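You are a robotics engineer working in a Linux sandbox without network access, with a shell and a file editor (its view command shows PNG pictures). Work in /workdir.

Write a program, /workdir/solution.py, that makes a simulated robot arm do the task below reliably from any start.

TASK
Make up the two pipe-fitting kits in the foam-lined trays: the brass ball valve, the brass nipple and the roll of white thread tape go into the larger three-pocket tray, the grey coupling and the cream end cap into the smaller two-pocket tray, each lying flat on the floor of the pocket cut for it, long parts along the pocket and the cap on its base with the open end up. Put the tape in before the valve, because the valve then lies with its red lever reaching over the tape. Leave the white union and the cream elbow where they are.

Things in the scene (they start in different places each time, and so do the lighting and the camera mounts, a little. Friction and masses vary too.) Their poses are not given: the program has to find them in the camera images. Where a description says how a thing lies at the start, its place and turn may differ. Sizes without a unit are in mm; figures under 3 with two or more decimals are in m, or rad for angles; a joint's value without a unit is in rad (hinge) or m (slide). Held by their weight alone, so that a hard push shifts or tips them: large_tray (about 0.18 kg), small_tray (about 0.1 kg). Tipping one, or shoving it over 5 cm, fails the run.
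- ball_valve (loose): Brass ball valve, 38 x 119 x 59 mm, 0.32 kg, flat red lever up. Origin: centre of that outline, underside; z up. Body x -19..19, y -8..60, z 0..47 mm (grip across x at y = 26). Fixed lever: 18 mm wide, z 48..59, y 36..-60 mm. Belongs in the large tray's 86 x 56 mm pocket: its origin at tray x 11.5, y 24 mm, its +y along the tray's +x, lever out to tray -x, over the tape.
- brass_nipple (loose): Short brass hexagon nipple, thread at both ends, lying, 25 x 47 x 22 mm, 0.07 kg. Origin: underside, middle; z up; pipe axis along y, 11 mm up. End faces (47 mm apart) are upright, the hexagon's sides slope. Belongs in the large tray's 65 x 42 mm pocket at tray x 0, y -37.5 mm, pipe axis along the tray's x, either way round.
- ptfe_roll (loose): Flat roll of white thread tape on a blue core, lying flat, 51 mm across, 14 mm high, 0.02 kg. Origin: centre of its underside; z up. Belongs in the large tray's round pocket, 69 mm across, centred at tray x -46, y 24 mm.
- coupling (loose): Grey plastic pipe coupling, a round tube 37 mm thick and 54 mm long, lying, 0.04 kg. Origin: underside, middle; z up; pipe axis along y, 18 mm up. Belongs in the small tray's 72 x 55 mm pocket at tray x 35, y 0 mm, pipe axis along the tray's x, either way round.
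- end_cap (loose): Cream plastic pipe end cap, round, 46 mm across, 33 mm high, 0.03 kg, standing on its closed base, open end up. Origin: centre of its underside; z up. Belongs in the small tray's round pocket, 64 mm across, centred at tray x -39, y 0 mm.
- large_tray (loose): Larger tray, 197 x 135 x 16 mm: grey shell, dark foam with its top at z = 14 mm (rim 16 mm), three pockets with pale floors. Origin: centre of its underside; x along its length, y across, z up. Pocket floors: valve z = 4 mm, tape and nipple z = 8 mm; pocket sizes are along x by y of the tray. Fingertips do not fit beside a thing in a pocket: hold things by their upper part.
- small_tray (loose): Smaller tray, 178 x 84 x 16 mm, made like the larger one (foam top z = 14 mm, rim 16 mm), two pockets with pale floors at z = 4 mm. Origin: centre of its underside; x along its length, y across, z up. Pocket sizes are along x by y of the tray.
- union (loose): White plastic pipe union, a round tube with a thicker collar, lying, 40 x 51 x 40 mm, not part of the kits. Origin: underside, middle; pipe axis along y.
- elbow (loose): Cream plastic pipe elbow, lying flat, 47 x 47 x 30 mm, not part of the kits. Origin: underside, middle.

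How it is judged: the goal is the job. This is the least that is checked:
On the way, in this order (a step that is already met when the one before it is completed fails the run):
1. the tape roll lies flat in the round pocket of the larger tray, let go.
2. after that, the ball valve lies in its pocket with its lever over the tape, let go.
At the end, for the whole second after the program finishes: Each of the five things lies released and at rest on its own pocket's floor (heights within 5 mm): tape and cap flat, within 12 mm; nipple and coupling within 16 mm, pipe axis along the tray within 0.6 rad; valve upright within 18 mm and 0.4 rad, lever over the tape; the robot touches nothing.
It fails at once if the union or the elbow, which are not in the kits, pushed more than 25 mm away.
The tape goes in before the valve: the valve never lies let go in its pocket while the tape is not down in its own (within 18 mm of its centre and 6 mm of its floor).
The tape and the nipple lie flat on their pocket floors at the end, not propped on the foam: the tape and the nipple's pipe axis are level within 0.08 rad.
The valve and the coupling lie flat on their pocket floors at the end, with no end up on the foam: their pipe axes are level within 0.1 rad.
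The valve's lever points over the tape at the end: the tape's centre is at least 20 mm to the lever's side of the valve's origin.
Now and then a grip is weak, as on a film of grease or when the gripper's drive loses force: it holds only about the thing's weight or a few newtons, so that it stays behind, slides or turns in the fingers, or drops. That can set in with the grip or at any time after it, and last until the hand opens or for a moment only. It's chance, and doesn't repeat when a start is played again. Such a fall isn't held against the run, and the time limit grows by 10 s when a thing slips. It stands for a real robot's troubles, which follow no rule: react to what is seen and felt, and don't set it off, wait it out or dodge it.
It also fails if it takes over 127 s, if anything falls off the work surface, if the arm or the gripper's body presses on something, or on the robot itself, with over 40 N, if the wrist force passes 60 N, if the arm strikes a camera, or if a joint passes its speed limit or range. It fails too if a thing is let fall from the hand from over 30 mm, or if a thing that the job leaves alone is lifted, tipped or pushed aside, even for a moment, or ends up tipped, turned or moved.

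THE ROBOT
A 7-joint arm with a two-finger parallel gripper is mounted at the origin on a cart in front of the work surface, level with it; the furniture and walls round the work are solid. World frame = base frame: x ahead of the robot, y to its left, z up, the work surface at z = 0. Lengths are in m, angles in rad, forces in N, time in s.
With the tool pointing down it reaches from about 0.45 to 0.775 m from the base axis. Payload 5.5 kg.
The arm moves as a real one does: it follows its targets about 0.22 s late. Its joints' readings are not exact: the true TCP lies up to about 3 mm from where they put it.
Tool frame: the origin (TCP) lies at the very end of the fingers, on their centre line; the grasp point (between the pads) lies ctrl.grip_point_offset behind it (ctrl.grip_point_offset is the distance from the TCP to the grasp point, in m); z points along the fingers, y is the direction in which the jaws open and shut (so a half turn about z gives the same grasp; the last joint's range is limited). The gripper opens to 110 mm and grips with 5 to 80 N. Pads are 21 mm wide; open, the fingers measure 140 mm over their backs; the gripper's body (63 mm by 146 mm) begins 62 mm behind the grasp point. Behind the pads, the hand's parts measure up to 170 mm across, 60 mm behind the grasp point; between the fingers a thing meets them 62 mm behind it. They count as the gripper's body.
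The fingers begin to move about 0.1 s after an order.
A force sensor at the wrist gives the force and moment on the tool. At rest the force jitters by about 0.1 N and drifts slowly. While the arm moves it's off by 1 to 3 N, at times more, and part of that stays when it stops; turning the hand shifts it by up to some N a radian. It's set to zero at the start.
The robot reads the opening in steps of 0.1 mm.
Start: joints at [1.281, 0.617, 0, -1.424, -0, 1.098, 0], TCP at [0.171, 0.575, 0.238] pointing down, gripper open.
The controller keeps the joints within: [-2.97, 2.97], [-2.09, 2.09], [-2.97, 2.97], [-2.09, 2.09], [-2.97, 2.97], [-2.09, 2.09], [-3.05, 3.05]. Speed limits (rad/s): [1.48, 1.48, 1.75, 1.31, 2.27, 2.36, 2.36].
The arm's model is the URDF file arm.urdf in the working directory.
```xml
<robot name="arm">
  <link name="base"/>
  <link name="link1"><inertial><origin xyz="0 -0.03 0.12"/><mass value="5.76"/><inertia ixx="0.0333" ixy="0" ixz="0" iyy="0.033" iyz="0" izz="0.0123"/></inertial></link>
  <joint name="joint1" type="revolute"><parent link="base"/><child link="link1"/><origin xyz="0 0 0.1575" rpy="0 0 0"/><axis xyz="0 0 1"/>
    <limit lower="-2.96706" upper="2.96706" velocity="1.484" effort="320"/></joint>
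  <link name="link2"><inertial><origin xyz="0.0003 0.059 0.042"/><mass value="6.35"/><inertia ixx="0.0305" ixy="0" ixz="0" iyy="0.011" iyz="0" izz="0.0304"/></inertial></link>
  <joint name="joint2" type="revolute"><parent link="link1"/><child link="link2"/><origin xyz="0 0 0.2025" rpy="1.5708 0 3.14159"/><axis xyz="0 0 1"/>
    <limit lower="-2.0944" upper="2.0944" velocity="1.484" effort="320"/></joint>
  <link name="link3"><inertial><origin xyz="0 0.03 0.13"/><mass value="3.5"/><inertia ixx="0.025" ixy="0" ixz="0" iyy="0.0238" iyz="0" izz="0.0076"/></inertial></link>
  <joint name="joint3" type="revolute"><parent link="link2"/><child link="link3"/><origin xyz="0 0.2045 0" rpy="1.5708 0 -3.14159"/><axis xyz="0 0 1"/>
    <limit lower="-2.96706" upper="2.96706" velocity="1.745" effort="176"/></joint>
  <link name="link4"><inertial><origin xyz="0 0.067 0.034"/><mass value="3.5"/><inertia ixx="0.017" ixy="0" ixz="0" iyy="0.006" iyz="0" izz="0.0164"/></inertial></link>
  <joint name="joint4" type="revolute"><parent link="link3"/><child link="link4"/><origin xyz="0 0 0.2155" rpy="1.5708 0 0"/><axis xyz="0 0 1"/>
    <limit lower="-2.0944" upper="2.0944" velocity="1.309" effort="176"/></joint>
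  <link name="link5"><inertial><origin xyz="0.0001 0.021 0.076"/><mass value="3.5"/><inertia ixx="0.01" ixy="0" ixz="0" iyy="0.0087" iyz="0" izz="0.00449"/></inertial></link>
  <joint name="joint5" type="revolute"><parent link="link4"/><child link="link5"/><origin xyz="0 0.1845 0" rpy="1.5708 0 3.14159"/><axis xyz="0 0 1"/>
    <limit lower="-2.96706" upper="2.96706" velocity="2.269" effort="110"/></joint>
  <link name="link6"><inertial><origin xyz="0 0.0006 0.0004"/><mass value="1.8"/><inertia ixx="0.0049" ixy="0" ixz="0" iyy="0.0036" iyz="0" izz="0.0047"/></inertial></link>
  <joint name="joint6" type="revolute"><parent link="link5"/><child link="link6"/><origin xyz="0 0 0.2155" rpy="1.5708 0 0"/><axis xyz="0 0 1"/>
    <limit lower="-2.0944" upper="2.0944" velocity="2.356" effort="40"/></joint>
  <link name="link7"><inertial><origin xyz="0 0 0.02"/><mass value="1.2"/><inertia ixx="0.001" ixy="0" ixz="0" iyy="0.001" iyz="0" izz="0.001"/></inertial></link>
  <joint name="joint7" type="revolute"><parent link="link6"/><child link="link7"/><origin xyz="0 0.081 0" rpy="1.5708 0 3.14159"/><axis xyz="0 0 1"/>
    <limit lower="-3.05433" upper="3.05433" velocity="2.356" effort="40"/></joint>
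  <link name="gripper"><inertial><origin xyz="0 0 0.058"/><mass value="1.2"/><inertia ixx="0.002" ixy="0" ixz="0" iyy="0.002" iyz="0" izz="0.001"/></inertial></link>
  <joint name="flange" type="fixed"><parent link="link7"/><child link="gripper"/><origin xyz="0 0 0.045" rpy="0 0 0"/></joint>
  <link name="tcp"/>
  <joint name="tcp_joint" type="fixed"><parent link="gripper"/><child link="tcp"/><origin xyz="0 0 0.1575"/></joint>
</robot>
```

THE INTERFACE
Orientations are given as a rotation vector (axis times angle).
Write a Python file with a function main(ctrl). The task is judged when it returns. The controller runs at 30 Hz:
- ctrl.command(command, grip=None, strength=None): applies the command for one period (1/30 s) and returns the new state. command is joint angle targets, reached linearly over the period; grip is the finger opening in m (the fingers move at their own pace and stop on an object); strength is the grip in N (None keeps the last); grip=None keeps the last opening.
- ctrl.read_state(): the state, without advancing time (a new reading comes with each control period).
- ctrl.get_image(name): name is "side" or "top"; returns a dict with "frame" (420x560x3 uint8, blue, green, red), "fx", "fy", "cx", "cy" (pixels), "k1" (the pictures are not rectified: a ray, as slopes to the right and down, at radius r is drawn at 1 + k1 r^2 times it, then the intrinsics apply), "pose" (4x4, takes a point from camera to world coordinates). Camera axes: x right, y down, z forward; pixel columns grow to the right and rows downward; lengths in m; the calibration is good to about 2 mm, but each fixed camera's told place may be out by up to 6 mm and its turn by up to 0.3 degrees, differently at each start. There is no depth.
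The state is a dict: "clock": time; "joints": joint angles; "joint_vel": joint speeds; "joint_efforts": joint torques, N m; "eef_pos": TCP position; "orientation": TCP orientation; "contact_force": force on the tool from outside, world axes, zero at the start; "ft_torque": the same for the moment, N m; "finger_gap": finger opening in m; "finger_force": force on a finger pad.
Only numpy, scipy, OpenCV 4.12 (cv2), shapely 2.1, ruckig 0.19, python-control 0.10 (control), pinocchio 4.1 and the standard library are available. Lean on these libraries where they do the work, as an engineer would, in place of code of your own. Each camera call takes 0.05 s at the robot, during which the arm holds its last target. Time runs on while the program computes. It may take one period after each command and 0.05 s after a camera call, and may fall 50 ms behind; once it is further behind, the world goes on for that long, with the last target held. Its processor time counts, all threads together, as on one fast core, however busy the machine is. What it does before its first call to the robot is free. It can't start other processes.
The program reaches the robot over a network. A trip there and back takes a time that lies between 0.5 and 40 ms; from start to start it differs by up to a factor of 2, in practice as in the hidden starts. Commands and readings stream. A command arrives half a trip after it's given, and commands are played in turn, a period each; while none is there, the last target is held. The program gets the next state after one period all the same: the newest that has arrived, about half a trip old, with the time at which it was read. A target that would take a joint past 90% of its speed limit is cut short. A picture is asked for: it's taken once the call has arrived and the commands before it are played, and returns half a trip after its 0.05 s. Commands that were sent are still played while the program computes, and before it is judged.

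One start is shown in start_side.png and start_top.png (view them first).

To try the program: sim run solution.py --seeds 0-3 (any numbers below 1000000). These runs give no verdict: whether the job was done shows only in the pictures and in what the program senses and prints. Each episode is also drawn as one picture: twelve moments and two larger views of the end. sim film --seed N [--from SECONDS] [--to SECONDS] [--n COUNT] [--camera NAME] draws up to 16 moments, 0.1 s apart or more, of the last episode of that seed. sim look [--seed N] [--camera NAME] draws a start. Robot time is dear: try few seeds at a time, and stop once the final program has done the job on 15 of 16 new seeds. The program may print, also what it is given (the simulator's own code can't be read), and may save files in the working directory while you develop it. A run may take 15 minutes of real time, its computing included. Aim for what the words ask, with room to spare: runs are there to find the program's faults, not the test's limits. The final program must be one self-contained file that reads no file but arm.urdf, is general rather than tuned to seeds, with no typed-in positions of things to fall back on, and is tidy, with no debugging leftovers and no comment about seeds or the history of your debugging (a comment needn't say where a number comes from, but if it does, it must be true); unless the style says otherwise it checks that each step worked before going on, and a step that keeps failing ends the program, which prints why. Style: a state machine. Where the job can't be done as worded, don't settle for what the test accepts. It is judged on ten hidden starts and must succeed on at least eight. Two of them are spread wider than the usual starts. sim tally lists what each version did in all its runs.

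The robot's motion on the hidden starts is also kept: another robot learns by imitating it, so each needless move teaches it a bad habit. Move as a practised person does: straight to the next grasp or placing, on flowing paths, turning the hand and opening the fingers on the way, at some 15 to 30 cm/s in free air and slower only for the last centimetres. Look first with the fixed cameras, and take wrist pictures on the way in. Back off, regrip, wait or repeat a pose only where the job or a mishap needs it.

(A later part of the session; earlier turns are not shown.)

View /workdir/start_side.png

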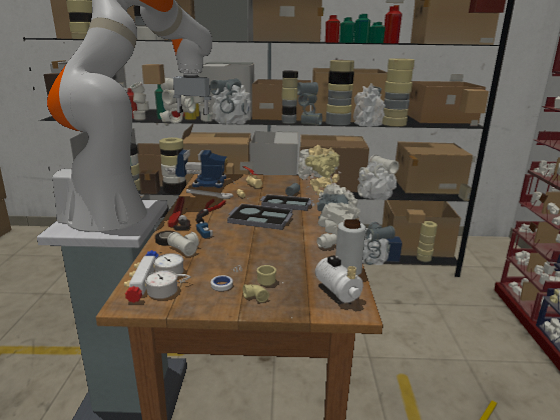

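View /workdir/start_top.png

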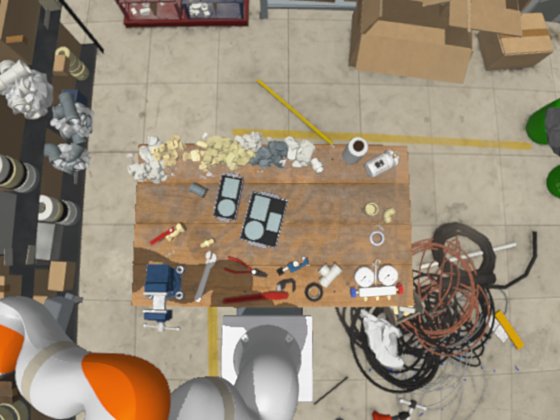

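```bash
cd /workdir && wc -l solution.py && sed -n 1,560p solution.py
```

```bash
cd /workdir && sed -n 560,1200p solution.py; cat dev/trace.py
```

```text
1186 solution.py
"""Make up the two pipe-fitting kits.

The top camera is first trued on the outline of the bench.  Trays and parts are then found
by fitting simple solid models to colour maps of its picture.  A state machine (class Job)
moves the parts one by one, feels the grip all the way, checks each pocket, and looks again
after a mishap.  Lengths are in m and angles in rad unless marked as mm.
"""
from collections import deque
from dataclasses import dataclass, replace
from enum import Enum, auto
from functools import cache, cached_property
from itertools import product
from typing import NamedTuple

import cv2
import numpy as np
import pinocchio as pin
import shapely
from ruckig import InputParameter, Ruckig, Trajectory
from scipy import fft
from scipy.ndimage import gaussian_filter1d, map_coordinates
from scipy.optimize import least_squares
from scipy.spatial.transform import Rotation

cv2.setNumThreads(1)

MM = 1e-3
DT = 1 / 30
BENCH_X, BENCH_Y = (0.1805, 0.7755), (-0.528, 0.485)   # outline of the bench top
FOAM_TOP, RIM_TOP = 14 * MM, 16 * MM


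class Failure(Exception):
    """The job cannot be finished; the text says why."""


def wrap(angle, period=2 * np.pi):
    return (angle + period / 2) % period - period / 2


def spin(yaw):
    c, s = np.cos(yaw), np.sin(yaw)
    return np.array([[c, -s, 0], [s, c, 0], [0, 0, 1]])


def ramp(value, zero, one):
    return np.clip((value - zero) / (one - zero), 0, 1)


# ---------------------------------------------------------------- models (given in mm)

def block(x, y, z):
    return np.array(list(product(x, y, z)), float) * MM


def drum(diameter, z, centre=(0, 0)):
    """Corner points of an upright cylinder."""
    turn = np.linspace(0, 2 * np.pi, 20, endpoint=False)
    ring = diameter / 2 * np.c_[np.cos(turn), np.sin(turn)] + centre
    return np.array([[*point, height] for height in z for point in ring]) * MM


def pipe(diameter, y, axis_height):
    """Corner points of a cylinder that lies along y."""
    return drum(diameter, y, (0, axis_height))[:, [0, 2, 1]]


@dataclass(frozen=True)
class Grip:
    yaw: float          # of the hand against the part; at 0 the jaws shut along the part's y
    width: float
    height: float       # of the fingertips over the part's underside
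    limit: float        # the greatest such height at which the grip still holds
    along: float = 0    # place on the part's y axis
    cost: float = 0


@dataclass(frozen=True, eq=False)
class Model:
    name: str
    bulk: np.ndarray            # corner points of the space it takes up
    solids: list                # (colour, corner points) of the convex pieces that the camera makes out
    holes: list = ()            # (mouth, floor) of openings that show another colour
    period: float = 2 * np.pi   # the smallest turn that leaves it the same; 0 if round
    grips: list = ()
    strength: float = 14        # N; so low that the part slides before the wrist is overloaded

    @cached_property
    def points(self):
        return np.vstack([points for _, points in self.solids])

    @cached_property
    def colours(self):
        """Its colours, the uppermost first."""
        return list(dict.fromkeys(colour for colour, _ in reversed(self.solids)))


@dataclass(frozen=True)
class Pocket:
    tray: Model
    origin: tuple       # where the part's origin belongs, in the tray's frame
    play: tuple         # how far off, along and across the tray, a part still lies on the floor


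ANY_WAY = np.arange(0, np.pi, np.pi / 12)
ACROSS = np.pi / 2

TAPE = Model("tape", drum(51, (0, 14)), [("tape", drum(51, (0, 14)))], [(drum(33, [14]), drum(33, [0]))],
             period=0, grips=[Grip(yaw, 51 * MM, 7.5 * MM, 11 * MM) for yaw in ANY_WAY])
CAP = Model("end cap", drum(46, (0, 33)), [("yellow", drum(49, (25, 33)))],
            period=0, grips=[Grip(yaw, 46 * MM, 15 * MM, 26 * MM) for yaw in ANY_WAY])
COUPLING = Model("coupling", pipe(37, (-27, 27), 18.5), [("grey", pipe(34, (-27, 27), 17))],
                 period=np.pi,
                 grips=[Grip(ACROSS, 37 * MM, 11.5 * MM, 15 * MM), Grip(0, 54 * MM, 13 * MM, 26 * MM, cost=1.5)])
NIPPLE = Model("nipple", block((-12.5, 12.5), (-23.5, 23.5), (0, 22)),
               [("yellow", pipe(18, (-23.5, 23.5), 11)), ("yellow", pipe(23, (-5, 5), 11))],
               period=np.pi,
               grips=[Grip(0, 47 * MM, 8.5 * MM, 16 * MM), Grip(ACROSS, 25 * MM, 7 * MM, 11 * MM, cost=3)])
VALVE = Model("valve", np.vstack([block((-19, 19), (-8, 60), (0, 47)), block((-14, 9), (-60, 36), (48, 59))]),
              [("brass", pipe(29, (-8, 60), 16)), ("brass", pipe(34, (49, 60), 16)),
               ("brass", pipe(34, (-8, 3), 16)), ("brass", drum(18, (30, 47), (-4, 26))),
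               ("red", block((-11.5, 3), (8, 36), (48, 51))),
               ("red", np.vstack([block((-11.5, 3), [8], (48, 51)), block((-12.5, 2), [-8], (56, 59))])),
               ("red", block((-12.7, 1.7), (-60, -8), (56, 59)))],
              grips=[Grip(ACROSS, 38 * MM, 12.5 * MM, 19 * MM, along=26 * MM)], strength=22)
ELBOW_LEG = pipe(28, (-8, 23.5), 15) - [8.5 * MM, 0, 0]
ELBOW = Model("elbow", np.vstack([ELBOW_LEG, ELBOW_LEG[:, [1, 0, 2]], drum(30, (0, 30), (-7, -7))]),
              [("yellow", ELBOW_LEG), ("yellow", ELBOW_LEG[:, [1, 0, 2]]), ("yellow", drum(26, (8, 22), (-7, -7)))])
LARGE_TRAY = Model("large tray", block((-98.5, 98.5), (-67.5, 67.5), (0, 16)),
                   [("dark", block((-88, 88), (-65, 65), [14]))],
                   [(drum(69, [14], (-46, 24)), drum(69, [8], (-46, 24))),
                    (block((-5.5, 80.5), (-4, 52), [14]), block((-5.5, 80.5), (-4, 52), [4])),
                    (block((-32.5, 32.5), (-58.5, -16.5), [14]), block((-32.5, 32.5), (-58.5, -16.5), [8]))])
SMALL_TRAY = Model("small tray", block((-89, 89), (-42, 42), (0, 16)),
                   [("dark", block((-78.5, 78.5), (-39.5, 39.5), [14]))],
                   [(drum(64, [14], (-39, 0)), drum(64, [4], (-39, 0))),
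                    (block((-1, 71), (-27.5, 27.5), [14]), block((-1, 71), (-27.5, 27.5), [4]))])
TRAYS = (LARGE_TRAY, SMALL_TRAY)
POCKETS = {
    TAPE: Pocket(LARGE_TRAY, (-46 * MM, 24 * MM, 8 * MM), (8 * MM, 8 * MM)),
    NIPPLE: Pocket(LARGE_TRAY, (0, -37.5 * MM, 8 * MM), (8.5 * MM, 8 * MM)),
    CAP: Pocket(SMALL_TRAY, (-39 * MM, 0, 4 * MM), (8 * MM, 8 * MM)),
    COUPLING: Pocket(SMALL_TRAY, (35 * MM, 0, 4 * MM), (10 * MM, 13 * MM)),
    VALVE: Pocket(LARGE_TRAY, (11.5 * MM, 24 * MM, 4 * MM), (8 * MM, 9 * MM)),
}


@dataclass(frozen=True, eq=False)
class Thing:
    """A model at a place in the world."""
    model: Model
    position: np.ndarray
    yaw: float
    match: float = 1    # how well the picture bears it out, 0..1

    def to_world(self, points):
        return np.asarray(points) @ spin(self.yaw).T + self.position

    @property
    def top(self):
        return self.position[2] + self.model.bulk[:, 2].max()

    @cached_property
    def outline(self):
        return shapely.multipoints(self.to_world(self.model.bulk)[:, :2]).convex_hull


# ---------------------------------------------------------------- vision

def bench_edges():
    """Points along the edges of the bench top, and the outward direction at each."""
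    corners = np.array([[BENCH_X[i], BENCH_Y[j], 0] for i, j in ((0, 0), (1, 0), (1, 1), (0, 1))])
    points, outward = [], []
    for start, end in zip(corners, np.roll(corners, -1, axis=0)):
        length = np.linalg.norm(end - start)
        along = np.arange(0.02, length - 0.02, 0.008)
        points.append(start + np.outer(along / length, end - start))
        outward.append(np.tile(np.cross((end - start) / length, [0, 0, 1]), (len(along), 1)))
    return np.vstack(points), np.vstack(outward)


class Camera:
    def __init__(self, shot):
        self.focal = np.array([shot["fx"], shot["fy"]])
        self.centre = np.array([shot["cx"], shot["cy"]])
        self.k1 = shot["k1"]
        self.rotation, self.position = shot["pose"][:3, :3], shot["pose"][:3, 3]

    def project(self, points):
        local = (points - self.position) @ self.rotation
        slope = local[..., :2] / local[..., 2:]
        return slope * (1 + self.k1 * (slope ** 2).sum(-1, keepdims=True)) * self.focal + self.centre

    def true_on_bench(self, frame):
        """Correct the told pose so that the bench's edges fall where the picture shows them."""
        edge, outward = bench_edges()
        offsets = np.arange(-28, 28.1, 0.5) * MM
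        pixels = self.project(edge[:, None] + offsets[:, None] * outward[:, None])
        green, red = (map_coordinates(frame[..., c].astype(float), pixels.T[::-1], order=1).T for c in (1, 2))
        step = 16 + gaussian_filter1d(red - green, 5, order=1)[:, 16:-16].argmin(axis=1)
        rows, redness = np.arange(len(edge)), np.log((red + 1) / (green + 1))
        inside, outside = redness[rows, step - 14], redness[rows, step + 14]
        clear = (inside > 0.14) & (inside < 0.4) & (outside < inside - 0.1)
        edge, seen = edge[clear], pixels[rows, step][clear]
        normal = self.project(edge + outward[clear] * MM) - self.project(edge)
        normal /= (normal ** 2).sum(axis=1, keepdims=True)

        told_rotation, told_position = self.rotation, self.position

        def misfit_mm(change):
            self.position = told_position + [0, 0, change[0] * 4 * MM]
            self.rotation = Rotation.from_rotvec(change[1:] * 0.003).as_matrix() @ told_rotation
            return np.r_[((self.project(edge) - seen) * normal).sum(axis=1), change]

        change = least_squares(misfit_mm, np.zeros(4), loss="soft_l1").x
        change = least_squares(misfit_mm, change, loss="cauchy", f_scale=1.5).x
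        return np.count_nonzero(np.abs(misfit_mm(change)) < 2.5) > 80


CELL = 4 * MM   # of the plan view, whose rows run along x and columns along y
PLAN = np.stack(np.meshgrid(np.arange(*BENCH_X, CELL), np.arange(*BENCH_Y, CELL), indexing="ij"), axis=-1)
PADDED = (192, 288)
WORK_AREA = (np.abs(np.linalg.norm(PLAN, axis=-1) - 0.605) < 0.19) & (PLAN[..., 0] > 0.3) & (PLAN[..., 0] < 0.76)


def grow(mask, pixels):
    return cv2.dilate(mask.astype(np.float32), np.ones((2 * pixels + 1,) * 2, np.uint8))


def disc(pixels):
    return cv2.getStructuringElement(cv2.MORPH_ELLIPSE, (pixels, pixels))


def plan_view(camera, image, height):
    pixels = camera.project(np.dstack([PLAN, np.full(PLAN.shape[:2], height)])).astype(np.float32)
    return cv2.remap(image, pixels, None, cv2.INTER_LINEAR)


def hues(frame):
    """Redness, yellowness (both blind to shadows) and brightness, as logarithms."""
    blue, green, red = cv2.split(np.log(frame.astype(np.float32) + 1))
    return np.dstack([red - green, green - blue, green])


def white_balance(camera, hue):
    """The hues to subtract so that white things are neutral and the bench's brightness is 0."""
    red, yellow, light = plan_view(camera, hue, 0).reshape(-1, 3).T
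    white = (light > np.percentile(light, 85)) & (light < 5.5) & (abs(red) < 0.08) & (abs(yellow) < 0.18)
    return np.float32([np.median(red[white]), np.median(yellow[white]) - 0.03, np.median(light)])


def colour_maps(hue):
    """For each colour, how surely each pixel has it."""
    redness, yellowness, light = cv2.split(hue)
    red = ramp(redness, 0.3, 0.9)
    blue = ramp(yellowness, -0.03, -0.08)
    yellow = ramp(yellowness - 1.5 * redness, 0.04, 0.17) * ramp(yellowness, 0.06, 0.14)
    yellow = cv2.morphologyEx(yellow * grow(cv2.blur(yellow, (3, 3)) > 0.5, 2), cv2.MORPH_CLOSE, disc(3))
    white = ramp(redness, 0.13, 0.05) * ramp(yellowness, 0.17, 0.08)
    dim = ramp(light, 0.45, 0.27) * ramp(light, -1.1, -0.8)
    slate = ramp(redness, -0.01, -0.03) * dim * (1 - blue)
    level = np.exp(light)
    brightest, darkest = grow(level, 8), -grow(-level, 8)
    return {
        "wood": ramp(redness, 0.06, 0.12) * (1 - red) * (1 - yellow),
        "red": red,
        "yellow": yellow,
        "brass": cv2.morphologyEx(np.minimum(yellow + red, 1), cv2.MORPH_CLOSE, disc(5)) - red,
        "white": white,
        "tape": np.maximum(white * ramp(light, -0.05, 0.25), blue) * grow(blue, 4),
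        "grey": ramp(redness, 0.11, -0.02) * ramp(yellowness, 0.2, 0.1) * dim * grow(cv2.blur(slate, (3, 3)), 2),
        "dark": ramp(redness, 0.17, 0.12) * ramp(level, 1.0, 0.8)
                * ramp((brightest - level) / (brightest - darkest + 0.05), 0.3, 0.75),
    }


def draw(thing, project, shape, zoom=1):
    """One mask per colour of the thing; `project` takes world points to pixels."""
    def hull(points):
        pixels = (project(thing.to_world(points)) + 0.5) * zoom - 0.5
        return cv2.convexHull(pixels.astype(np.float32))

    def fill(polygon, value):
        cv2.fillConvexPoly(labels, np.round(polygon * 16).astype(np.int32), value, shift=4)

    colours = thing.model.colours
    labels = np.zeros((shape[0] * zoom, shape[1] * zoom), np.uint8)
    for colour, points in thing.model.solids:
        fill(hull(points), colours.index(colour) + 1)
    for mouth, floor in thing.model.holes:
        area, seen = cv2.intersectConvexConvex(hull(mouth), hull(floor))
        if area > 0:
            fill(seen, 0)
    return np.float32([cv2.resize(cv2.compare(labels, i + 1, cv2.CMP_EQ), shape[::-1], interpolation=cv2.INTER_AREA)
                       for i in range(len(colours))]) / 255


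@cache
def templates(model):
    """The model's first colour in plan view at several turns: spectra of its area and of its border."""
    reach = int(np.linalg.norm(model.points[:, :2], axis=1).max() / CELL) + 4
    yaws = np.arange(0, model.period or 0.1, np.pi / 12)
    areas = np.array([draw(Thing(model, np.zeros(3), yaw), lambda points: reach - points[:, 1::-1] / CELL,
                           (2 * reach + 1,) * 2, zoom=3)[0] for yaw in yaws])
    borders = np.array([grow(area, 2) for area in areas]) - areas
    return yaws, reach, *(fft.rfft2(m / m.sum(axis=(1, 2), keepdims=True), PADDED) for m in (areas, borders))


def remoteness(points):
    """A mark against places at the very end of the arm's reach, where a part is unlikely."""
    return 0.25 * ramp(np.linalg.norm(points[..., :2], axis=-1), 0.71, 0.79)


def merit(thing):
    return thing.match - remoteness(thing.position)


class View:
    """One picture, as colour maps in which things are searched."""

    def __init__(self, camera, hue):
        self.camera, self.hue = camera, hue
        self.shape = hue.shape[:2]
        self.maps = colour_maps(hue)
        self.hidden = np.zeros(self.shape, np.float32)   # pixels that may lie in front of a thing

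    def cover(self, thing, margin=1):
        """The pixels that the thing takes up."""
        solid = replace(thing, model=replace(thing.model, holes=()))
        return grow(draw(solid, self.camera.project, self.shape).sum(axis=0), margin) > 0

    def erase(self, pixels):
        for colour_map in self.maps.values():
            colour_map[pixels] = 0

    def discount_heaps(self):
        """Mark the patches that are too large for a part: a part may lie half buried in them."""
        other = (self.maps["wood"] + self.maps["red"] < 0.5).astype(np.uint8)
        _, labels, stats, _ = cv2.connectedComponentsWithStats(other, connectivity=4)
        self.hidden = np.float32((stats[labels, cv2.CC_STAT_AREA] > 600) & (other > 0))
        for colour in ("yellow", "brass", "grey"):
            heaps = cv2.morphologyEx(np.uint8(self.maps[colour] > 0.5), cv2.MORPH_OPEN, disc(17))
            self.maps[colour] *= 1 - grow(heaps, 1)

    def fit(self, guess):
        """Shift and turn a guess until its drawing matches the picture."""
        model, thing = guess.model, guess
        pixels = self.camera.project(guess.to_world(model.points))
        low = np.maximum(pixels.min(axis=0).astype(int) - 6, 0)
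        high = np.minimum(pixels.max(axis=0).astype(int) + 8, self.shape[::-1])
        window = np.s_[low[1]:high[1], low[0]:high[0]]
        seen = np.stack([self.maps[colour][window] for colour in model.colours])
        hidden = self.hidden[window] * np.clip(1 - seen.sum(axis=0), 0, 1)
        weight = 1 - 0.85 * hidden
        size = np.abs(model.points[:, :2]).max()

        def moved(change_mm):
            x, y, turn = np.r_[change_mm, 0][:3] * MM
            return replace(thing, position=thing.position + [x, y, 0], yaw=thing.yaw + turn / size)

        def drawn(posed):
            masks = draw(posed, lambda points: self.camera.project(points) - low, hidden.shape, zoom=4)
            return np.stack([cv2.GaussianBlur(mask, (0, 0), 0.7) for mask in masks])

        masks = drawn(thing)
        for count in range(9):
            if count % 3 == 0:
                slopes = np.stack([((drawn(moved(nudge)) - drawn(moved(-nudge))) * weight).ravel() / 2
                                   for nudge in np.eye(3 if model.period else 2)], axis=1)
                solver = np.linalg.pinv(slopes.T @ slopes) @ slopes.T
            step = solver @ ((seen - masks) * weight).ravel()
            thing = moved(np.clip(1.2 * step, -4, 4))
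            masks = drawn(thing)
            if np.abs(step).max() < 0.15:
                break
        agree = np.minimum(masks, seen).sum()
        missing = (np.maximum(masks - seen, 0) * (1 - 0.75 * hidden)).sum()
        spilt = (np.maximum(seen - masks, 0) * grow(masks.sum(axis=0) > 0.5, 3)).sum()
        doubt = 0.2 * (np.minimum(masks, seen) * self.hidden[window]).sum()
        return replace(thing, match=float((agree - doubt) / (agree + missing + spilt + 1)))

    def search(self, model, allowed, count=4):
        """The best fits of a model whose origin lies in the allowed cells of the plan view."""
        yaws, reach, areas, borders = templates(model)
        colour = model.colours[0]
        height = np.mean([points[:, 2].mean() for c, points in model.solids if c == colour])
        seen, hidden = (plan_view(self.camera, image, height) for image in (self.maps[colour], self.hidden))
        spectra = areas * fft.rfft2(seen + 0.3 * hidden * (1 - seen), PADDED) - 0.8 * borders * fft.rfft2(seen, PADDED)
        scores = fft.irfft2(spectra, PADDED)[:, reach:reach + len(PLAN), reach:reach + len(PLAN[0])]
        best = np.where(allowed, scores.max(axis=0) - remoteness(PLAN), -1)
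        fits, top = [], best.max()
        while len(fits) < count and best.max() > max(top - 0.25, 0):
            cell = np.unravel_index(best.argmax(), best.shape)
            fits.append(self.fit(Thing(model, np.r_[PLAN[cell], 0], yaws[scores[:, cell[0], cell[1]].argmax()])))
            best[np.linalg.norm(PLAN - PLAN[cell], axis=-1) < 0.02] = -1
        return sorted(fits, key=lambda thing: -merit(thing))


def patches(plan, neck=3):
    """The outlines of the patches in a plan view, without what is narrower than `neck` cells."""
    plan = cv2.morphologyEx(np.uint8(plan > 0), cv2.MORPH_OPEN, disc(neck))
    contours, _ = cv2.findContours(plan, cv2.RETR_EXTERNAL, cv2.CHAIN_APPROX_SIMPLE)
    return [shapely.Polygon(PLAN[c[:, 0, 1], c[:, 0, 0]]).buffer(CELL / 2, quad_segs=1).simplify(2 * MM)
            for c in contours if cv2.contourArea(c) > 15]


def cells(outline):
    return shapely.contains_xy(outline, PLAN[..., 0], PLAN[..., 1])


class Obstacle(NamedTuple):
    outline: shapely.Geometry
    top: float
    weight: float = 30      # the cost of brushing it


class Scene:
    """What is known of the bench, and the looks that keep it up to date."""

    def __init__(self, shot):
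        self.camera = Camera(shot)
        if not self.camera.true_on_bench(shot["frame"]):
            print("The bench's outline is unclear: places may be a few mm off.")
        self.first_hue = hues(shot["frame"])
        self.balance = white_balance(self.camera, self.first_hue)
        self.first_hue -= self.balance
        view = View(self.camera, self.first_hue)
        yellow = view.maps["yellow"].copy()
        self.things, self.foam = {}, 0
        for tray in TRAYS:
            self.things[tray] = self.best(view, tray, count=1)
            cover = view.cover(self.things[tray], 2)
            self.foam += view.maps["dark"] * cover
            view.erase(cover)
            view.maps["wood"][cover] = 1
        view.discount_heaps()
        self.heaps, bare = view.hidden > 0, view.maps["wood"] > 0.3
        self.identify(view, [VALVE, TAPE, COUPLING, CAP, NIPPLE, ELBOW])
        self.vacated = np.any([view.cover(self.things[part], 2) for part in POCKETS], axis=0)
        self.clutter = self.map_clutter(~bare, yellow)
        self.blocked = []       # hand poses on the way to which the hand met something
        self.empty = []         # supposed parts on which the jaws shut empty

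    @staticmethod
    def best(view, model, count=4):
        fits = view.search(model, WORK_AREA, count)
        if not fits:
            raise Failure(f"the {model.name} is nowhere to be seen")
        return fits[0]

    def identify(self, view, models):
        """Settle the clearest match first, so that look-alikes cannot claim each other's place."""
        fits = {model: self.best(view, model) for model in models}
        while fits:
            model = max(fits, key=lambda m: merit(fits[m]) + (m is VALVE))
            self.things[model] = thing = fits.pop(model)
            view.erase(view.cover(thing))
            for other, fit in fits.items():
                if fit.outline.intersects(thing.outline):
                    fits[other] = self.best(view, other)

    def map_clutter(self, taken, yellow):
        """Everything else on the bench.  The picture shows no heights, so they go by size and colour."""
        bench = np.zeros(taken.shape, np.uint8)
        cv2.fillConvexPoly(bench, cv2.convexHull(self.camera.project(bench_edges()[0]).astype(np.int32)), 1)
        taken = taken * cv2.erode(bench, disc(5))
        taken, others, yellow, light = (plan_view(self.camera, image, 0.02)
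                                        for image in (taken, taken * ~self.vacated, yellow, self.first_hue[..., 2]))
        heaps = shapely.union_all([patch for patch in patches(taken, neck=7)
                                   if yellow[cells(patch)].sum() * CELL ** 2 > 45e-4])
        clutter = [Obstacle(heaps, 0.045, weight=0.5)]      # heaps of spares, which give way
        for patch in patches(others * ~cells(heaps.buffer(3 * CELL))):
            if patch.buffer(-26 * MM).is_empty:
                clutter.append(Obstacle(patch, 0.045))      # a fitting or a hand tool
                continue
            clutter.append(Obstacle(patch, 0.07))           # bulky; upright walls are dark, and mean a tall thing
            inside = cells(patch)
            dark = light < max(np.percentile(light[inside], 95) - 0.3, 0.1)
            clutter += [Obstacle(wall.convex_hull.buffer(5 * MM, quad_segs=2), 0.135) for wall in patches(inside & dark, 8)]
        return clutter

    def obstacles(self, but=()):
        known = [Obstacle(thing.outline, thing.top) for model, thing in self.things.items() if model not in but]
        return known + self.clutter

    def support(self, thing):
        """The height at which a thing lies: on the bench, on the foam, in a pocket or half in it."""
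        outline = thing.outline
        for tray in (self.things[model] for model in TRAYS):
            for mouth, floor in tray.model.holes:
                pocket = shapely.multipoints(tray.to_world(mouth)[:, :2]).convex_hull
                if pocket.contains(outline.centroid):
                    sunk = pocket.contains(outline.buffer(-3 * MM))
                    return floor[0, 2] if sunk else (floor[0, 2] + FOAM_TOP) / 2
            if tray.outline.contains(outline.centroid):
                return FOAM_TOP
        return 0.0

    def seat(self, part):
        """The part as it should lie in its pocket."""
        tray = self.things[POCKETS[part].tray]
        return Thing(part, tray.to_world(POCKETS[part].origin), tray.yaw - np.pi / 2)

    def seated(self, part):
        """Whether the part lies so far inside its pocket that no edge of it is on the foam."""
        thing, seat, (play_along, play_across) = self.things[part], self.seat(part), POCKETS[part].play
        centre = [0, part.grips[0].along, 0]
        across, along, _ = (thing.to_world(centre) - seat.to_world(centre)) @ spin(seat.yaw)
        if not part.period:
            return np.hypot(along, across) < play_along
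        turned = abs(wrap(thing.yaw - seat.yaw, part.period))
        half_length = part.bulk[:, 1].max() - centre[1]
        return abs(along) < play_along and abs(across) + half_length * turned < play_across + 2 * MM and turned < 0.3

    def arm_cover(self, skeleton):
        """The pixels that the arm takes up."""
        cover = np.zeros(self.first_hue.shape[:2], np.uint8)
        distances = (skeleton - self.camera.position) @ self.camera.rotation[:, 2]
        for pixel, distance in zip(self.camera.project(skeleton), distances):
            cv2.circle(cover, pixel.astype(int).tolist(), int(0.092 * self.camera.focal[0] / distance), 1, -1)
        return cover > 0

    def hides(self, arm_cover, points):
        columns, rows = self.camera.project(points).astype(int).T
        return arm_cover[rows, columns].any()

    def in_sight(self, thing, arm_cover):
        return not self.hides(arm_cover, thing.to_world(thing.model.bulk))

    def view(self, shot, arm_cover):
        """A later picture, in which only what is new since the first can be a part."""
        hue = hues(shot["frame"]) - self.balance
        view = View(self.camera, hue)
        redder, yellower, lighter = cv2.split(hue - self.first_hue)
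        shade = cv2.medianBlur(np.uint8(np.clip(128 + 64 * lighter, 0, 255)), 31) / np.float32(64) - 2
        change = np.max([abs(redder) / 0.07, abs(yellower) / 0.1, abs(lighter - shade) / 0.18], axis=0)
        new = np.maximum(ramp(change, 0.5, 1), self.vacated)
        whiter = view.maps["white"] * ramp(lighter - shade, 0.05, 0.13)
        solid = 1 - self.foam * ramp(lighter - shade, 0.9, 0.3)     # colours bleed over the dark foam
        view.maps["red"] *= new
        view.maps["tape"] = np.maximum(view.maps["tape"] * new, whiter) * solid
        view.maps["grey"] *= cv2.morphologyEx(new, cv2.MORPH_CLOSE, disc(7)) * solid
        for colour in ("yellow", "brass"):
            view.maps[colour] *= new * solid
        view.erase(arm_cover)
        view.hidden = np.float32(arm_cover)
        return view

    def refit(self, view, model):
        """Fit a thing near where it was last known; other parts may hide some of it."""
        hidden, maps = view.hidden, view.maps
        others = np.any([view.cover(self.things[part]) for part in POCKETS if part is not model], axis=0)
        view.hidden = np.maximum(hidden, others)
        view.maps = {colour: image * ~others for colour, image in maps.items()}
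        fit = view.fit(self.things[model])
        view.hidden, view.maps = hidden, maps
        return fit

    def confirm(self, view, part):
        """Whether a part that was put down is seen lying in its pocket."""
```

```text
        """Whether a part that was put down is seen lying in its pocket."""
        self.things[part] = self.refit(view, part)
        return self.things[part].match > 0.25 and self.seated(part)

    def find_again(self, view, part):
        """Search the whole bench for a part; the best fit, or None."""
        search = View(self.camera, view.hue)
        search.maps, search.hidden = {colour: image.copy() for colour, image in view.maps.items()}, view.hidden.copy()
        for other in POCKETS.keys() - {part}:
            cover = view.cover(self.things[other], 0)
            search.erase(cover)
            search.hidden[cover] = 1
        fits = search.search(part, WORK_AREA)
        if not fits:
            return None
        thing = fits[0]
        return search.fit(replace(thing, position=np.r_[thing.position[:2], self.support(thing)]))

    def follow(self, view, model, arm_cover):
        """Take note if a mishap has shifted a thing a little."""
        known = self.things[model]
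        if self.in_sight(known, arm_cover):
            fit = self.refit(view, model)
            if fit.match > 0.55 and fit.outline.hausdorff_distance(known.outline) > 2.5 * MM:
                self.things[model] = fit

    def rule_out(self, part):
        """The jaws found nothing there: the next search also takes in the heaps, but not that place."""
        self.empty.append(self.things[part])
        self.vacated |= self.heaps


# ---------------------------------------------------------------- arm
# A hand pose is (x, y, z, yaw) of the fingertips, which point down.

FINGER_WIDTH, FINGER_THICKNESS, FULL_OPENING = 21 * MM, 15 * MM, 110 * MM
RELEASE_GAP = 8 * MM    # by which the jaws open to let go
WRIST_RANGE = 3.0
TRAVEL_SPEED, TURN_SPEED, LIFT_SPEED = 0.28, 1.7, 0.2
LEAD = 0.1      # targets run this far ahead (s), which makes up for part of the arm's lag


class Stop(Enum):
    ARRIVED = auto()
    TOUCHED = auto()
    SLIPPED = auto()    # the held part moved in the jaws
    GAVE_OUT = auto()   # the grip lost its force before the part had left the bench


def profile(distance, speed, acceleration, creep=0.0, creep_speed=0.0):
    """Progress per period over a distance, jerk-limited, with the last `creep` of it slow."""
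    creep = min(creep, distance)
    legs = [(distance - creep, speed, creep_speed), (distance, creep_speed, 0.0)]
    if distance - creep < 5 * MM or not creep:
        legs = [(distance, creep_speed if creep else speed, 0.0)]
    request = InputParameter(1)
    request.max_acceleration, request.max_jerk = [acceleration], [6 * acceleration]
    samples, time = [], 0.0
    for end, limit, end_speed in legs:
        request.target_position, request.target_velocity, request.max_velocity = [end], [end_speed], [limit]
        leg = Trajectory(1)
        Ruckig(1).calculate(request, leg)
        while time < leg.duration:
            samples.append(leg.at_time(time)[0][0])
            time += DT
        time -= leg.duration
        request.current_position, request.current_velocity = [end], [end_speed]
    return np.array(samples + [distance])


def lean(position):
    """Close to the base the elbow is at its limit, and the wrist has to lean outward by this angle."""
    return np.logaddexp(0, (0.42 - np.hypot(*position[:2])) / 0.004) * 0.004 / 0.28


def within_wrist_range(position, yaw):
    bearing = np.arctan2(position[..., 1], position[..., 0])
    return np.clip(yaw, bearing - WRIST_RANGE, bearing + WRIST_RANGE)


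def course(start, goal, share):
    """Hand poses at shares of the way: straight, or round the base if that is in the way."""
    poses = start + np.outer(share, goal - start)
    ends = np.array([start[:2], goal[:2]])
    radii, bearings = np.linalg.norm(ends, axis=1), np.arctan2(ends[:, 1], ends[:, 0])
    if shapely.LineString(ends).distance(shapely.Point(0, 0)) < min(0.47, radii.min() - MM):
        radius, bearing = np.interp(share, (0, 1), radii), np.interp(share, (0, 1), bearings)
        poses[:, 0], poses[:, 1] = radius * np.cos(bearing), radius * np.sin(bearing)
    poses[:, 3] = within_wrist_range(poses, poses[:, 3])
    return poses


def hop(start, goal, safe_height, creep, creep_speed, pace):
    """Poses per period: rise, travel and descent, overlapped as far as `safe_height(poses)` allows."""
    route = course(start, goal, np.linspace(0, 1, 12))
    length = max(np.linalg.norm(np.diff(route[:, :2], axis=0), axis=1).sum(),
                 abs(goal[3] - start[3]) * TRAVEL_SPEED / TURN_SPEED, 1e-6)
    progress = profile(length, pace * TRAVEL_SPEED, 0.7)
    travel = course(start, goal, progress / length)
    needed = np.where((progress > 2 * MM) & (progress < length - 2 * MM), safe_height(travel), 0)
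    crest = max(needed.max() + 12 * MM, start[2], goal[2])
    rise = start[2] + profile(crest - start[2], pace * LIFT_SPEED, 1.0)
    fall = crest - profile(crest - goal[2], pace * LIFT_SPEED, 0.8, creep, creep_speed)

    ticks = np.arange(len(travel))
    depart = max(0, (np.searchsorted(rise, needed) - ticks).max())
    descend = max(depart + (ticks - np.searchsorted(-fall, -needed) + 1).max(), len(rise) - 5, 0)
    ticks = np.arange(max(depart + len(travel), descend + len(fall), len(rise)))
    poses = travel.take(ticks - depart, axis=0, mode="clip")
    poses[:, 2] = rise.take(ticks, mode="clip") + fall.take(ticks - descend, mode="clip") - crest
    return poses


class Arm:
    def __init__(self, ctrl):
        self.ctrl = ctrl
        self.model = pin.buildModelFromUrdf("arm.urdf")
        self.data = self.model.createData()
        self.tcp = self.model.getFrameId("tcp")
        self.state = ctrl.read_state()
        self.held_gap = None    # the opening at which a part was gripped, while it is held
        self.held_force = 0.0
        self.forces = deque([self.state["contact_force"]], maxlen=30)
        self.adopt(self.state["joints"])

    def adopt(self, joints):
        """Take these joint angles as the present target."""
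        self.joints = np.array(joints)
        pin.framesForwardKinematics(self.model, self.data, self.joints)
        hand = self.data.oMf[self.tcp]
        yaw = np.arctan2(-hand.rotation[0, 1], hand.rotation[1, 1])
        rough = self.joints[0] - self.joints[6]
        self.pose = np.r_[hand.translation, rough + wrap(yaw - rough)]

    def solve(self, pose, joints):
        """Joint angles for a hand pose, near the given ones; the third joint stays as it is."""
        sideways = np.array([-pose[1], pose[0], 0]) / np.hypot(*pose[:2])
        wanted = pin.exp3(lean(pose) * sideways) @ spin(pose[3]) * [-1, 1, -1]
        joints, free = joints.copy(), [0, 1, 3, 4, 5, 6]
        for _ in range(30):
            jacobian = pin.computeFrameJacobian(self.model, self.data, joints, self.tcp, pin.LOCAL_WORLD_ALIGNED)
            hand = pin.updateFramePlacement(self.model, self.data, self.tcp)
            error = np.concatenate([pose[:3] - hand.translation, pin.log3(wanted @ hand.rotation.T)])
            step = np.linalg.solve(jacobian[:, free], error)
            joints[free] += step / max(1, np.abs(step).max() / 0.4)
            if np.abs(step).max() < 1e-3:
                return joints
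        raise Failure(f"the hand cannot reach {pose.round(3)}")

    def skeleton(self, joints):
        """Points along the arm, from shoulder to hand."""
        pin.forwardKinematics(self.model, self.data, joints)
        knots = [self.data.oMi[i].translation.copy() for i in (2, 4, 6)]
        knots.append(pin.updateFramePlacement(self.model, self.data, self.tcp).translation + [0, 0, 0.07])
        return np.vstack([np.linspace(a, b, 10) for a, b in zip(knots, knots[1:])])

    @property
    def gap(self):
        return self.state["finger_gap"]

    def push(self):
        """The force on the hand, less its recent level."""
        return np.mean(list(self.forces)[-2:], axis=0) - np.median(self.forces, axis=0)

    def command(self, joints, **fingers):
        self.state = self.ctrl.command(joints, **fingers)
        self.forces.append(self.state["contact_force"])

    def hold(self, periods=1, **fingers):
        for _ in range(periods):
            self.command(self.joints, **fingers)

    def schedule(self, goal, safe_height, creep, creep_speed):
        """Hand poses and joint targets per period, slowed down if a joint would run too fast."""
        pace = 1.0
        while True:
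            poses = hop(self.pose, goal, safe_height, creep, creep_speed, pace)
            path = [self.joints]
            for pose in poses:
                path.append(self.solve(pose, path[-1]))
            path = np.array(path[1:] + path[-1:])
            targets = path + LEAD * np.gradient(path, DT, axis=0)
            load = (np.abs(np.diff(targets, axis=0)) / DT / self.model.velocityLimit).max()
            if load < 0.85 or pace < 0.3:
                break
            pace *= 0.8 / load
        if (np.abs(path) > self.model.upperPositionLimit - 0.01).any():
            raise Failure(f"the way to {goal.round(3)} is beyond the joints' range")
        return poses, targets

    def move(self, goal, safe_height=lambda poses: 0, opening=None, creep=0.0, creep_speed=0.0):
        """Go to a pose, setting the opening on the way.  Stops early on a touch or a slip."""
        poses, targets = self.schedule(goal, safe_height, creep, creep_speed)
        clear = (poses[:, 2] > poses[:, 2].max() - 12 * MM).argmax()
        for tick in range(len(targets) + 15):
            index = min(tick, len(targets) - 1)
            self.command(targets[index], grip=opening if tick >= clear else None)
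            hand, push = self.state["eef_pos"], self.push()
            if self.held_gap is not None:
                if abs(self.gap - self.held_gap) > 4 * MM:
                    self.brake(targets, index, periods=7)
                    return Stop.SLIPPED
                lifting_off = np.linalg.norm(hand - poses[0, :3]) < 4 * MM
                if lifting_off and self.state["finger_force"] < 0.7 * self.held_force:
                    self.brake(targets, index, periods=2, grip=self.held_gap + RELEASE_GAP)
                    return Stop.GAVE_OUT
            landing = tick > clear and np.linalg.norm(hand - goal[:3]) < creep
            if tick > 3 and (np.linalg.norm(push) > 14 or (landing and push[2] > 4.5)):
                self.adopt(self.state["joints"])
                self.adopt(self.solve(self.pose + [0, 0, 1.5 * MM, 0], self.joints))
                self.hold(5)
                return Stop.TOUCHED
            if index == len(targets) - 1 and np.linalg.norm(hand - goal[:3]) < 1.5 * MM:
                break
        self.adopt(targets[-1])
        return Stop.ARRIVED

    def brake(self, targets, index, periods, grip=None):
        """Run out along the planned targets."""
        for rate in np.linspace(1, 0, periods + 1)[1:]:
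            index += rate
            self.joints = np.array([np.interp(index, np.arange(len(targets)), q) for q in targets.T])
            self.hold(grip=grip)
        self.adopt(self.joints)
        self.hold(4)

    def wait_for_grip(self):
        """Wait until the closing fingers have come to rest."""
        gaps = [self.gap]
        for _ in range(45):
            self.hold()
            gaps.append(self.gap)
            resting = len(gaps) > 3 and np.ptp(gaps[-3:]) < 0.4 * MM
            if resting and (self.state["finger_force"] > 2 or len(gaps) > 12):
                break

    def let_go(self, opening):
        self.held_gap = None
        for _ in range(30):
            self.hold(grip=opening)
            if self.gap > opening - 2 * MM:
                break


# ---------------------------------------------------------------- planning

HAND_ABOVE_TIPS = 72 * MM
TIPS_OVER_TRAY = RIM_TOP + 2.5 * MM     # the fingertips go no lower than this over a tray
RELEASE_HEIGHT = 2 * MM                 # of a part over its pocket's floor
TIGHT = 15                              # crowding from which the hand may well touch something


@dataclass(frozen=True)
class Transfer:
    """How one part is to be moved."""
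    part: Model
    width: float
    opening: float
    pick: np.ndarray
    place: np.ndarray
    pick_crowding: float
    place_crowding: float
    cost: float


def rectangle(width, length):
    return np.array([[-1, -1], [1, -1], [1, 1], [-1, 1]]) * [width / 2, length / 2]


def at_poses(corners, poses):
    """An outline given in the hand's frame, as polygons at these hand poses."""
    poses = np.atleast_2d(poses)
    points = (corners @ [1, 1j]) * np.exp(1j * poses[:, 3:]) + (poses[:, :2] @ [1, 1j])[:, None]
    return shapely.polygons(np.stack([points.real, points.imag], axis=-1))


def finger_span(opening):
    return rectangle(FINGER_WIDTH, opening + 2 * FINGER_THICKNESS)


def hand_body(opening):
    """The housing, and the fingers' carriages where they stand out of it."""
    outline = shapely.multipoints(np.vstack([rectangle(63 * MM, 146 * MM), rectangle(30 * MM, opening + 60 * MM)]))
    return np.array(outline.convex_hull.exterior.coords)


def safe_height(obstacles, opening, load=None, below=0.0):
    """A function that gives the lowest safe fingertip height at each of some hand poses.

    `load` is the outline of a held part, which reaches `below` the fingertips.
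    """
    outlines, tops, _ = (np.array(column)[:, None] for column in zip(*obstacles))
    bodies = [(finger_span(opening), 0), (hand_body(opening), -HAND_ABOVE_TIPS)]
    if load is not None:
        bodies.append((load, below))

    def heights(poses):
        needs = [np.where(shapely.dwithin(outlines, at_poses(corners, poses), 12 * MM), tops, RIM_TOP) + depth
                 for corners, depth in bodies]
        return np.max(needs, axis=(0, 1)) + 10 * MM
    return heights


def crowding(obstacles, pose, opening):
    """A cost that grows as the fingers or the hand's body come near something."""
    outlines, tops, weights = (np.array(column) for column in zip(*obstacles))
    cost = 0
    for corners, height, margin in ((finger_span(opening), 0, 3 * MM), (hand_body(opening), HAND_ABOVE_TIPS, 4 * MM)):
        shape = at_poses(corners, pose)[0]
        near = (tops > pose[2] + height - 2 * MM) & shapely.dwithin(outlines, shape, 6 * margin)
        risk = np.exp(-shapely.distance(outlines[near], shape) / margin)
        risk += 20 * shapely.area(shapely.intersection(outlines[near], shape)) / shape.area
        cost += risk @ weights[near]
    return cost


def wrist_yaws(position, yaw, period, slack=0.0):
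    """The turns that equal `yaw` up to `period` and that the wrist can reach, give or take `slack`."""
    yaws = yaw + period * np.arange(-24, 25)
    return yaws[np.abs(within_wrist_range(position, yaws) - yaws) <= slack]


def plan_pick(scene, thing, grip, obstacles):
    """Cost, crowding, opening and hand pose of the best way to come down on a part with this grip.

    Where there is no room, the hand comes down off centre or askew, and the jaws draw the part into line.
    """
    trays = [scene.things[tray].outline for tray in TRAYS]
< truncated lines 329-342 >
...(grip.cost + crowd + 30 * np.exp(-margin / unsure) + 40 * margin
                + 400 * (raised + abs(shift) + abs(slide)) + 20 * abs(skew))
        return cost, crowd, opening, pose

    def cheapest(options):
        return min(options, key=lambda entry: entry[0])

    best = cheapest(option(margin * MM) for margin in (4, 7, 12, 22))
    if best[1] > TIGHT / 2 and thing.model.period:
        skews = [0] if thing.model is VALVE else [-0.5, -0.25, 0, 0.25, 0.5]
        best = cheapest([best] + [option(6 * MM, slide=slide * MM) for slide in (-4, 4)]
                        + [option(6 * MM, shift * MM, skew=skew) for shift in range(-24, 25, 8) for skew in skews])
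    return best


def plan_transfer(scene, part, hand, gone=()):
    """The least crowded and least roundabout way to move a part from where it lies to its pocket.

    The parts in `gone` are taken to be out of the way.
    """
    thing, seat = scene.things[part], scene.seat(part)
    obstacles = scene.obstacles(but=[part, *gone])
    place_crowding = cache(lambda pose, width: crowding(obstacles, np.array(pose), width + RELEASE_GAP))
    plans = []
    for grip in part.grips:
        cost, pick_crowd, opening, pick = plan_pick(scene, thing, grip, obstacles)
        place = seat.to_world([0, grip.along, pick[2] - thing.position[2] + RELEASE_HEIGHT])
        place[2] = max(place[2], TIPS_OVER_TRAY) + lean(place) * grip.width / 2
        skew = pick[3] - thing.yaw - grip.yaw       # the jaws may or may not turn the part by this much
        turn = seat.yaw - thing.yaw - skew / 2 if part.period else 0
        for pick_yaw in wrist_yaws(pick, pick[3], np.pi):
            for yaw in wrist_yaws(place, pick_yaw + turn, part.period or np.pi / 6, slack=0.15):
                place_yaw = within_wrist_range(place, yaw)
                place_crowd = place_crowding((*place, round(place_yaw % np.pi, 2)), grip.width)
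                detour = 0.5 * abs(pick_yaw - hand[3]) + 0.7 * abs(place_yaw - pick_yaw) + 40 * abs(place_yaw - yaw)
                plans.append(Transfer(part, grip.width, opening, np.r_[pick[:3], pick_yaw], np.r_[place, place_yaw],
                                      pick_crowd, place_crowd, cost + place_crowd + detour))
    return min(plans, key=lambda plan: plan.cost)


# ---------------------------------------------------------------- the job

class State(Enum):
    SURVEY = auto()
    CHOOSE = auto()
    REACH = auto()
    GRASP = auto()
    CARRY = auto()
    RELEASE = auto()
    REGRIP = auto()
    SET_DOWN = auto()
    INSPECT = auto()
    DONE = auto()


class Status(Enum):
    WAITING = auto()    # its place is known, and it is not in its pocket
    PUT_DOWN = auto()   # let go in its pocket, but not yet seen there
    SEATED = auto()
    ASTRAY = auto()     # has to be looked for


class Job:
    MAX_TRIES = 6       # to grip any one part
    MAX_LOOKS = 3       # in a row for a part that is astray
    PARKED = 1.25       # the bearing at which the arm hides none of the work

    def __init__(self, ctrl):
        self.ctrl, self.arm = ctrl, Arm(ctrl)
        self.scene = self.transfer = None
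        self.status = dict.fromkeys(POCKETS, Status.WAITING)
        self.tries = dict.fromkeys(POCKETS, 0)
        self.looks = 0
        self.stray_radius = 0.0     # how far from its last known place a stray part is expected

    def run(self):
        state = State.SURVEY
        while state is not State.DONE:
            state = getattr(self, state.name.lower())()

    # Each state does its step, checks it and returns the next state.

    def survey(self):
        self.scene = Scene(self.ctrl.get_image("top"))
        return State.CHOOSE

    def choose(self):
        """Plan for the most urgent part that is not hemmed in by the others."""
        ready = [part for part in self.parts(Status.WAITING) if part is not VALVE or self.status[TAPE] is Status.SEATED]
        if self.parts(Status.ASTRAY) or not ready:
            return State.INSPECT
        plans = []
        for part in sorted(ready, key=self.rank):
            plan = plan_transfer(self.scene, part, self.arm.pose)
            if plan.cost < TIGHT or plan.cost < plan_transfer(self.scene, part, self.arm.pose, ready).cost + TIGHT / 2:
                self.transfer = plan
                return State.REACH
            plans.append(plan)
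        self.transfer = min(plans, key=lambda plan: plan.cost)
        return State.REACH

    def reach(self):
        plan = self.transfer
        self.count_try()
        clearance = safe_height(self.scene.obstacles(), max(plan.opening, self.arm.gap))
        approach = self.approach(plan.pick_crowding, creep=10 * MM, creep_speed=0.06)
        if self.arm.move(plan.pick, clearance, plan.opening, **approach) is Stop.TOUCHED:
            self.mishap("could not be reached: the hand met something")
            self.scene.blocked.append(plan.pick)
            return State.INSPECT
        return State.GRASP

    def grasp(self):
        """Shut the jaws, and meanwhile look at the pockets filled so far."""
        plan, arm = self.transfer, self.arm
        arm.hold(grip=0.0, strength=plan.part.strength)
        self.check_pockets(self.parts(Status.PUT_DOWN))
        arm.wait_for_grip()
        if abs(arm.gap - plan.width) > 7 * MM:
            self.mishap(f"is not in the jaws as expected (opening {arm.gap / MM:.0f} mm)")
            if arm.gap < 2 * MM:
                self.scene.rule_out(plan.part)
            arm.let_go(plan.opening)
            return State.INSPECT
        arm.held_gap, arm.held_force = arm.gap, plan.part.strength
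        return State.CARRY

    def carry(self):
        plan, arm = self.transfer, self.arm
        thing = self.scene.things[plan.part]
        centre = thing.to_world([0, plan.part.grips[0].along, 0])
        load = (np.array(thing.outline.exterior.coords) - centre[:2]) @ spin(plan.pick[3])[:2, :2]
        clearance = safe_height(self.scene.obstacles(but=[plan.part]), plan.width, load, plan.pick[2] - thing.position[2])
        stop = arm.move(plan.place, clearance, **self.approach(plan.place_crowding, creep=12 * MM, creep_speed=0.04))
        if stop is Stop.GAVE_OUT:
            return State.REGRIP
        if stop is not Stop.SLIPPED and np.linalg.norm(arm.pose[:3] - plan.place[:3]) < 14 * MM:
            return State.RELEASE
        self.mishap("slipped in the jaws" if stop is Stop.SLIPPED else "met something on the way")
        return State.SET_DOWN

    def release(self):
        part = self.transfer.part
        self.arm.let_go(self.transfer.width + RELEASE_GAP)
        self.scene.things[part] = self.scene.seat(part)
        self.status[part] = Status.PUT_DOWN
        return State.CHOOSE

    def regrip(self):
        """The grip gave out with the part still between the jaws, where it was picked."""
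        plan = self.transfer
        self.report(f"the grip on the {plan.part.name} is weak: gripping again")
        self.count_try()
        self.arm.let_go(plan.width + RELEASE_GAP)
        if self.arm.move(plan.pick, creep=20 * MM, creep_speed=0.05) is Stop.TOUCHED:
            self.mishap("has shifted")
            return State.INSPECT
        return State.GRASP

    def set_down(self):
        """Lower whatever the jaws still hold until it touches, and let go of it."""
        plan, arm = self.transfer, self.arm
        arm.held_gap = None
        arm.wait_for_grip()
        if arm.gap > 2 * MM:
            arm.held_gap, arm.held_force = arm.gap, 0
            arm.move(np.r_[arm.pose[:2], min(TIPS_OVER_TRAY, arm.pose[2]), arm.pose[3]], creep=0.2, creep_speed=0.03)
            arm.let_go(max(arm.gap, plan.width) + RELEASE_GAP)
        if np.linalg.norm(arm.pose[:2] - plan.pick[:2]) > 0.05:
            self.stray_radius = 0.08
            self.scene.things[plan.part] = replace(self.scene.things[plan.part], position=np.r_[arm.pose[:2], 0.02])
        return State.INSPECT

    def inspect(self):
        """Move the arm out of the camera's way, check the pockets and look for stray parts."""
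        scene, arm = self.scene, self.arm
        arm.move(self.lookout(), safe_height(scene.obstacles(), arm.gap))
        if not self.parts(Status.ASTRAY):
            self.check_pockets(self.parts(Status.PUT_DOWN))
        if self.parts(Status.ASTRAY):
            self.look_for_strays()
        if unknown := self.parts(Status.ASTRAY, Status.PUT_DOWN):
            self.looks += 1
            if self.looks >= self.MAX_LOOKS:
                raise Failure(f"the {unknown[0].name} cannot be found")
            return State.INSPECT
        self.looks = 0
        return State.CHOOSE if self.parts(Status.WAITING) else State.DONE

    # Helpers of the states.

    def parts(self, *statuses):
        return [part for part, status in self.status.items() if status in statuses]

    def report(self, text):
        print(f"{self.arm.state['clock']:5.1f} s: {text}")

    def mishap(self, text):
        self.report(f"the {self.transfer.part.name} {text}")
        self.status[self.transfer.part], self.stray_radius = Status.ASTRAY, 0.04

    def count_try(self):
        part = self.transfer.part
        self.tries[part] += 1
        if self.tries[part] > self.MAX_TRIES:
            raise Failure(f"the {part.name} is not in its pocket after {self.MAX_TRIES} tries")

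    def rank(self, part):
        """Lowest first: what has fallen on a tray, then near parts; the valve last.

        The coupling goes before the cap, which would leave its end no room for a finger.
        """
        position = self.scene.things[part].position
        return (np.linalg.norm(position[:2] - self.arm.pose[:2]) - 5 * (position[2] > 0) - 2 * (self.tries[part] > 0)
                - 0.2 * (part is TAPE) + (part is CAP and self.status[COUPLING] is Status.WAITING) + 2 * (part is VALVE))

    @staticmethod
    def approach(crowd, **usual):
        """How to come down: where a touch is likely, so slowly that it stays gentle."""
        return usual if crowd < 2.2 * TIGHT else {"creep": 35 * MM, "creep_speed": 0.007}

    def arm_cover(self, joints):
        return self.scene.arm_cover(self.arm.skeleton(joints))

    def check_pockets(self, parts, view=None):
        """Judge those of these parts that the arm does not hide."""
        cover = self.arm_cover(self.arm.state["joints"])
        for part in parts:
            if self.scene.in_sight(self.scene.things[part], cover):
                view = view or self.scene.view(self.ctrl.get_image("top"), cover)
                self.status[part] = Status.SEATED if self.scene.confirm(view, part) else Status.ASTRAY
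                if self.status[part] is Status.ASTRAY:
                    self.report(f"the {part.name} is not seen lying in its pocket")

    def look_for_strays(self):
        """After a mishap: see where the stray parts are, and whether anything else has moved."""
        scene, cover = self.scene, self.arm_cover(self.arm.state["joints"])
        view = scene.view(self.ctrl.get_image("top"), cover)
        for tray in TRAYS:
            scene.follow(view, tray, cover)
        for part in self.parts(Status.ASTRAY):
            self.locate(part, view)
        for part in self.parts(Status.PUT_DOWN, Status.SEATED):
            self.check_pockets([part], view)
            if self.status[part] is Status.ASTRAY:
                self.locate(part, view)
        for part in self.parts(Status.WAITING):
            scene.follow(view, part, cover)

    def locate(self, part, view):
        thing = self.scene.find_again(view, part)
        if thing is not None and thing.match > (0.3 if self.looks else 0.5):
            self.scene.things[part] = thing
            self.status[part] = Status.SEATED if self.scene.seated(part) else Status.WAITING

    def lookout(self):
        """The nearest hand pose from which the arm hides nothing that is to be seen."""
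        arm, things = self.arm, self.scene.things
        bearing = np.arctan2(arm.pose[1], arm.pose[0])

        def aside(bearing, height):
            position = np.array([0.54 * np.cos(bearing), 0.54 * np.sin(bearing), height])
            return np.r_[position, within_wrist_range(position, arm.pose[3])]

        if self.looks:
            return aside(np.copysign(self.PARKED, bearing) * (1 if self.looks == 1 else -1), 0.2)
        spots = [things[part].to_world(part.bulk) for part in self.parts(Status.PUT_DOWN, Status.ASTRAY)]
        spots += [things[part].position + drum(2 * self.stray_radius / MM, [0]) for part in self.parts(Status.ASTRAY)]
        for swing in sorted(np.arange(-2.4, 2.41, 0.1), key=abs):
            if abs(bearing + swing) < self.PARKED:
                pose = aside(bearing + swing, 0.13)
                cover = grow(self.arm_cover(arm.solve(pose, arm.joints)), 2)
                if not self.scene.hides(cover, np.vstack(spots)):
                    return pose
        return aside(np.copysign(self.PARKED, bearing), 0.2)


def main(ctrl):
    for model in [*POCKETS, *TRAYS, ELBOW]:
        templates(model)
    job = Job(ctrl)
    try:
        job.run()
        job.report("both kits are made up")
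    except Failure as failure:
        job.report(f"stopped: {failure}")


# ---- development tracing
import pickle, time as _time
np.set_printoptions(precision=3, suppress=True, linewidth=200)
_LOG = dict(states=[], shots=[], ev=[])
class _Ctrl:
    def __init__(s, c): s.c = c; s.grip_point_offset = c.grip_point_offset
    def read_state(s): return s.c.read_state()
    def command(s, *a, **k):
        st = s.c.command(*a, **k); _LOG['states'].append(st); return st
    def get_image(s, n):
        im = s.c.get_image(n); _LOG['shots'].append((n, _LOG['states'][-1] if _LOG['states'] else None, im)); return im
_confirm, _find, _move, _main, _reach, _carry = Scene.confirm, Scene.find_again, Arm.move, main, Job.reach, Job.carry
def confirm(s, view, part):
    r = _confirm(s, view, part); t, q = s.things[part], s.seat(part)
    print('   check', part.name, r, 'm%.2f' % t.match, ((t.position - q.position) @ spin(q.yaw) * 1e3).round(1)[:2], 'turn %.2f' % wrap(t.yaw - q.yaw, part.period or 1e-9)); return r
def find(s, *a):
    t = _find(s, *a); print('   found', t and (t.model.name, t.position, round(t.yaw, 2), round(t.match, 2))); return t
def move(s, goal, *a, **k):
    r = _move(s, goal, *a, **k)
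    if r is not Stop.ARRIVED: print('   move', r, s.state['clock'], s.pose, 'goal', goal, 'gap', s.gap)
    return r
def carry(s):
    p = s.transfer; print('%5.1f' % s.arm.state['clock'], p.part.name, 'm%.2f' % s.scene.things[p.part].match, p.pick, p.place, 'open %.0f gap %.1f cost %.1f' % (p.opening * 1e3, s.arm.gap * 1e3, p.cost)); return _carry(s)
Scene.confirm, Scene.find_again, Arm.move, Job.carry = confirm, find, move, carry
def main(ctrl):
    try: _main(_Ctrl(ctrl))
    finally:
        k = int(_LOG['shots'][0][2]['pose'][0, 3] * 1e6) % 100000
        print('log', k); pickle.dump(_LOG, open('/workdir/logs/%d.pkl' % k, 'wb'))
```

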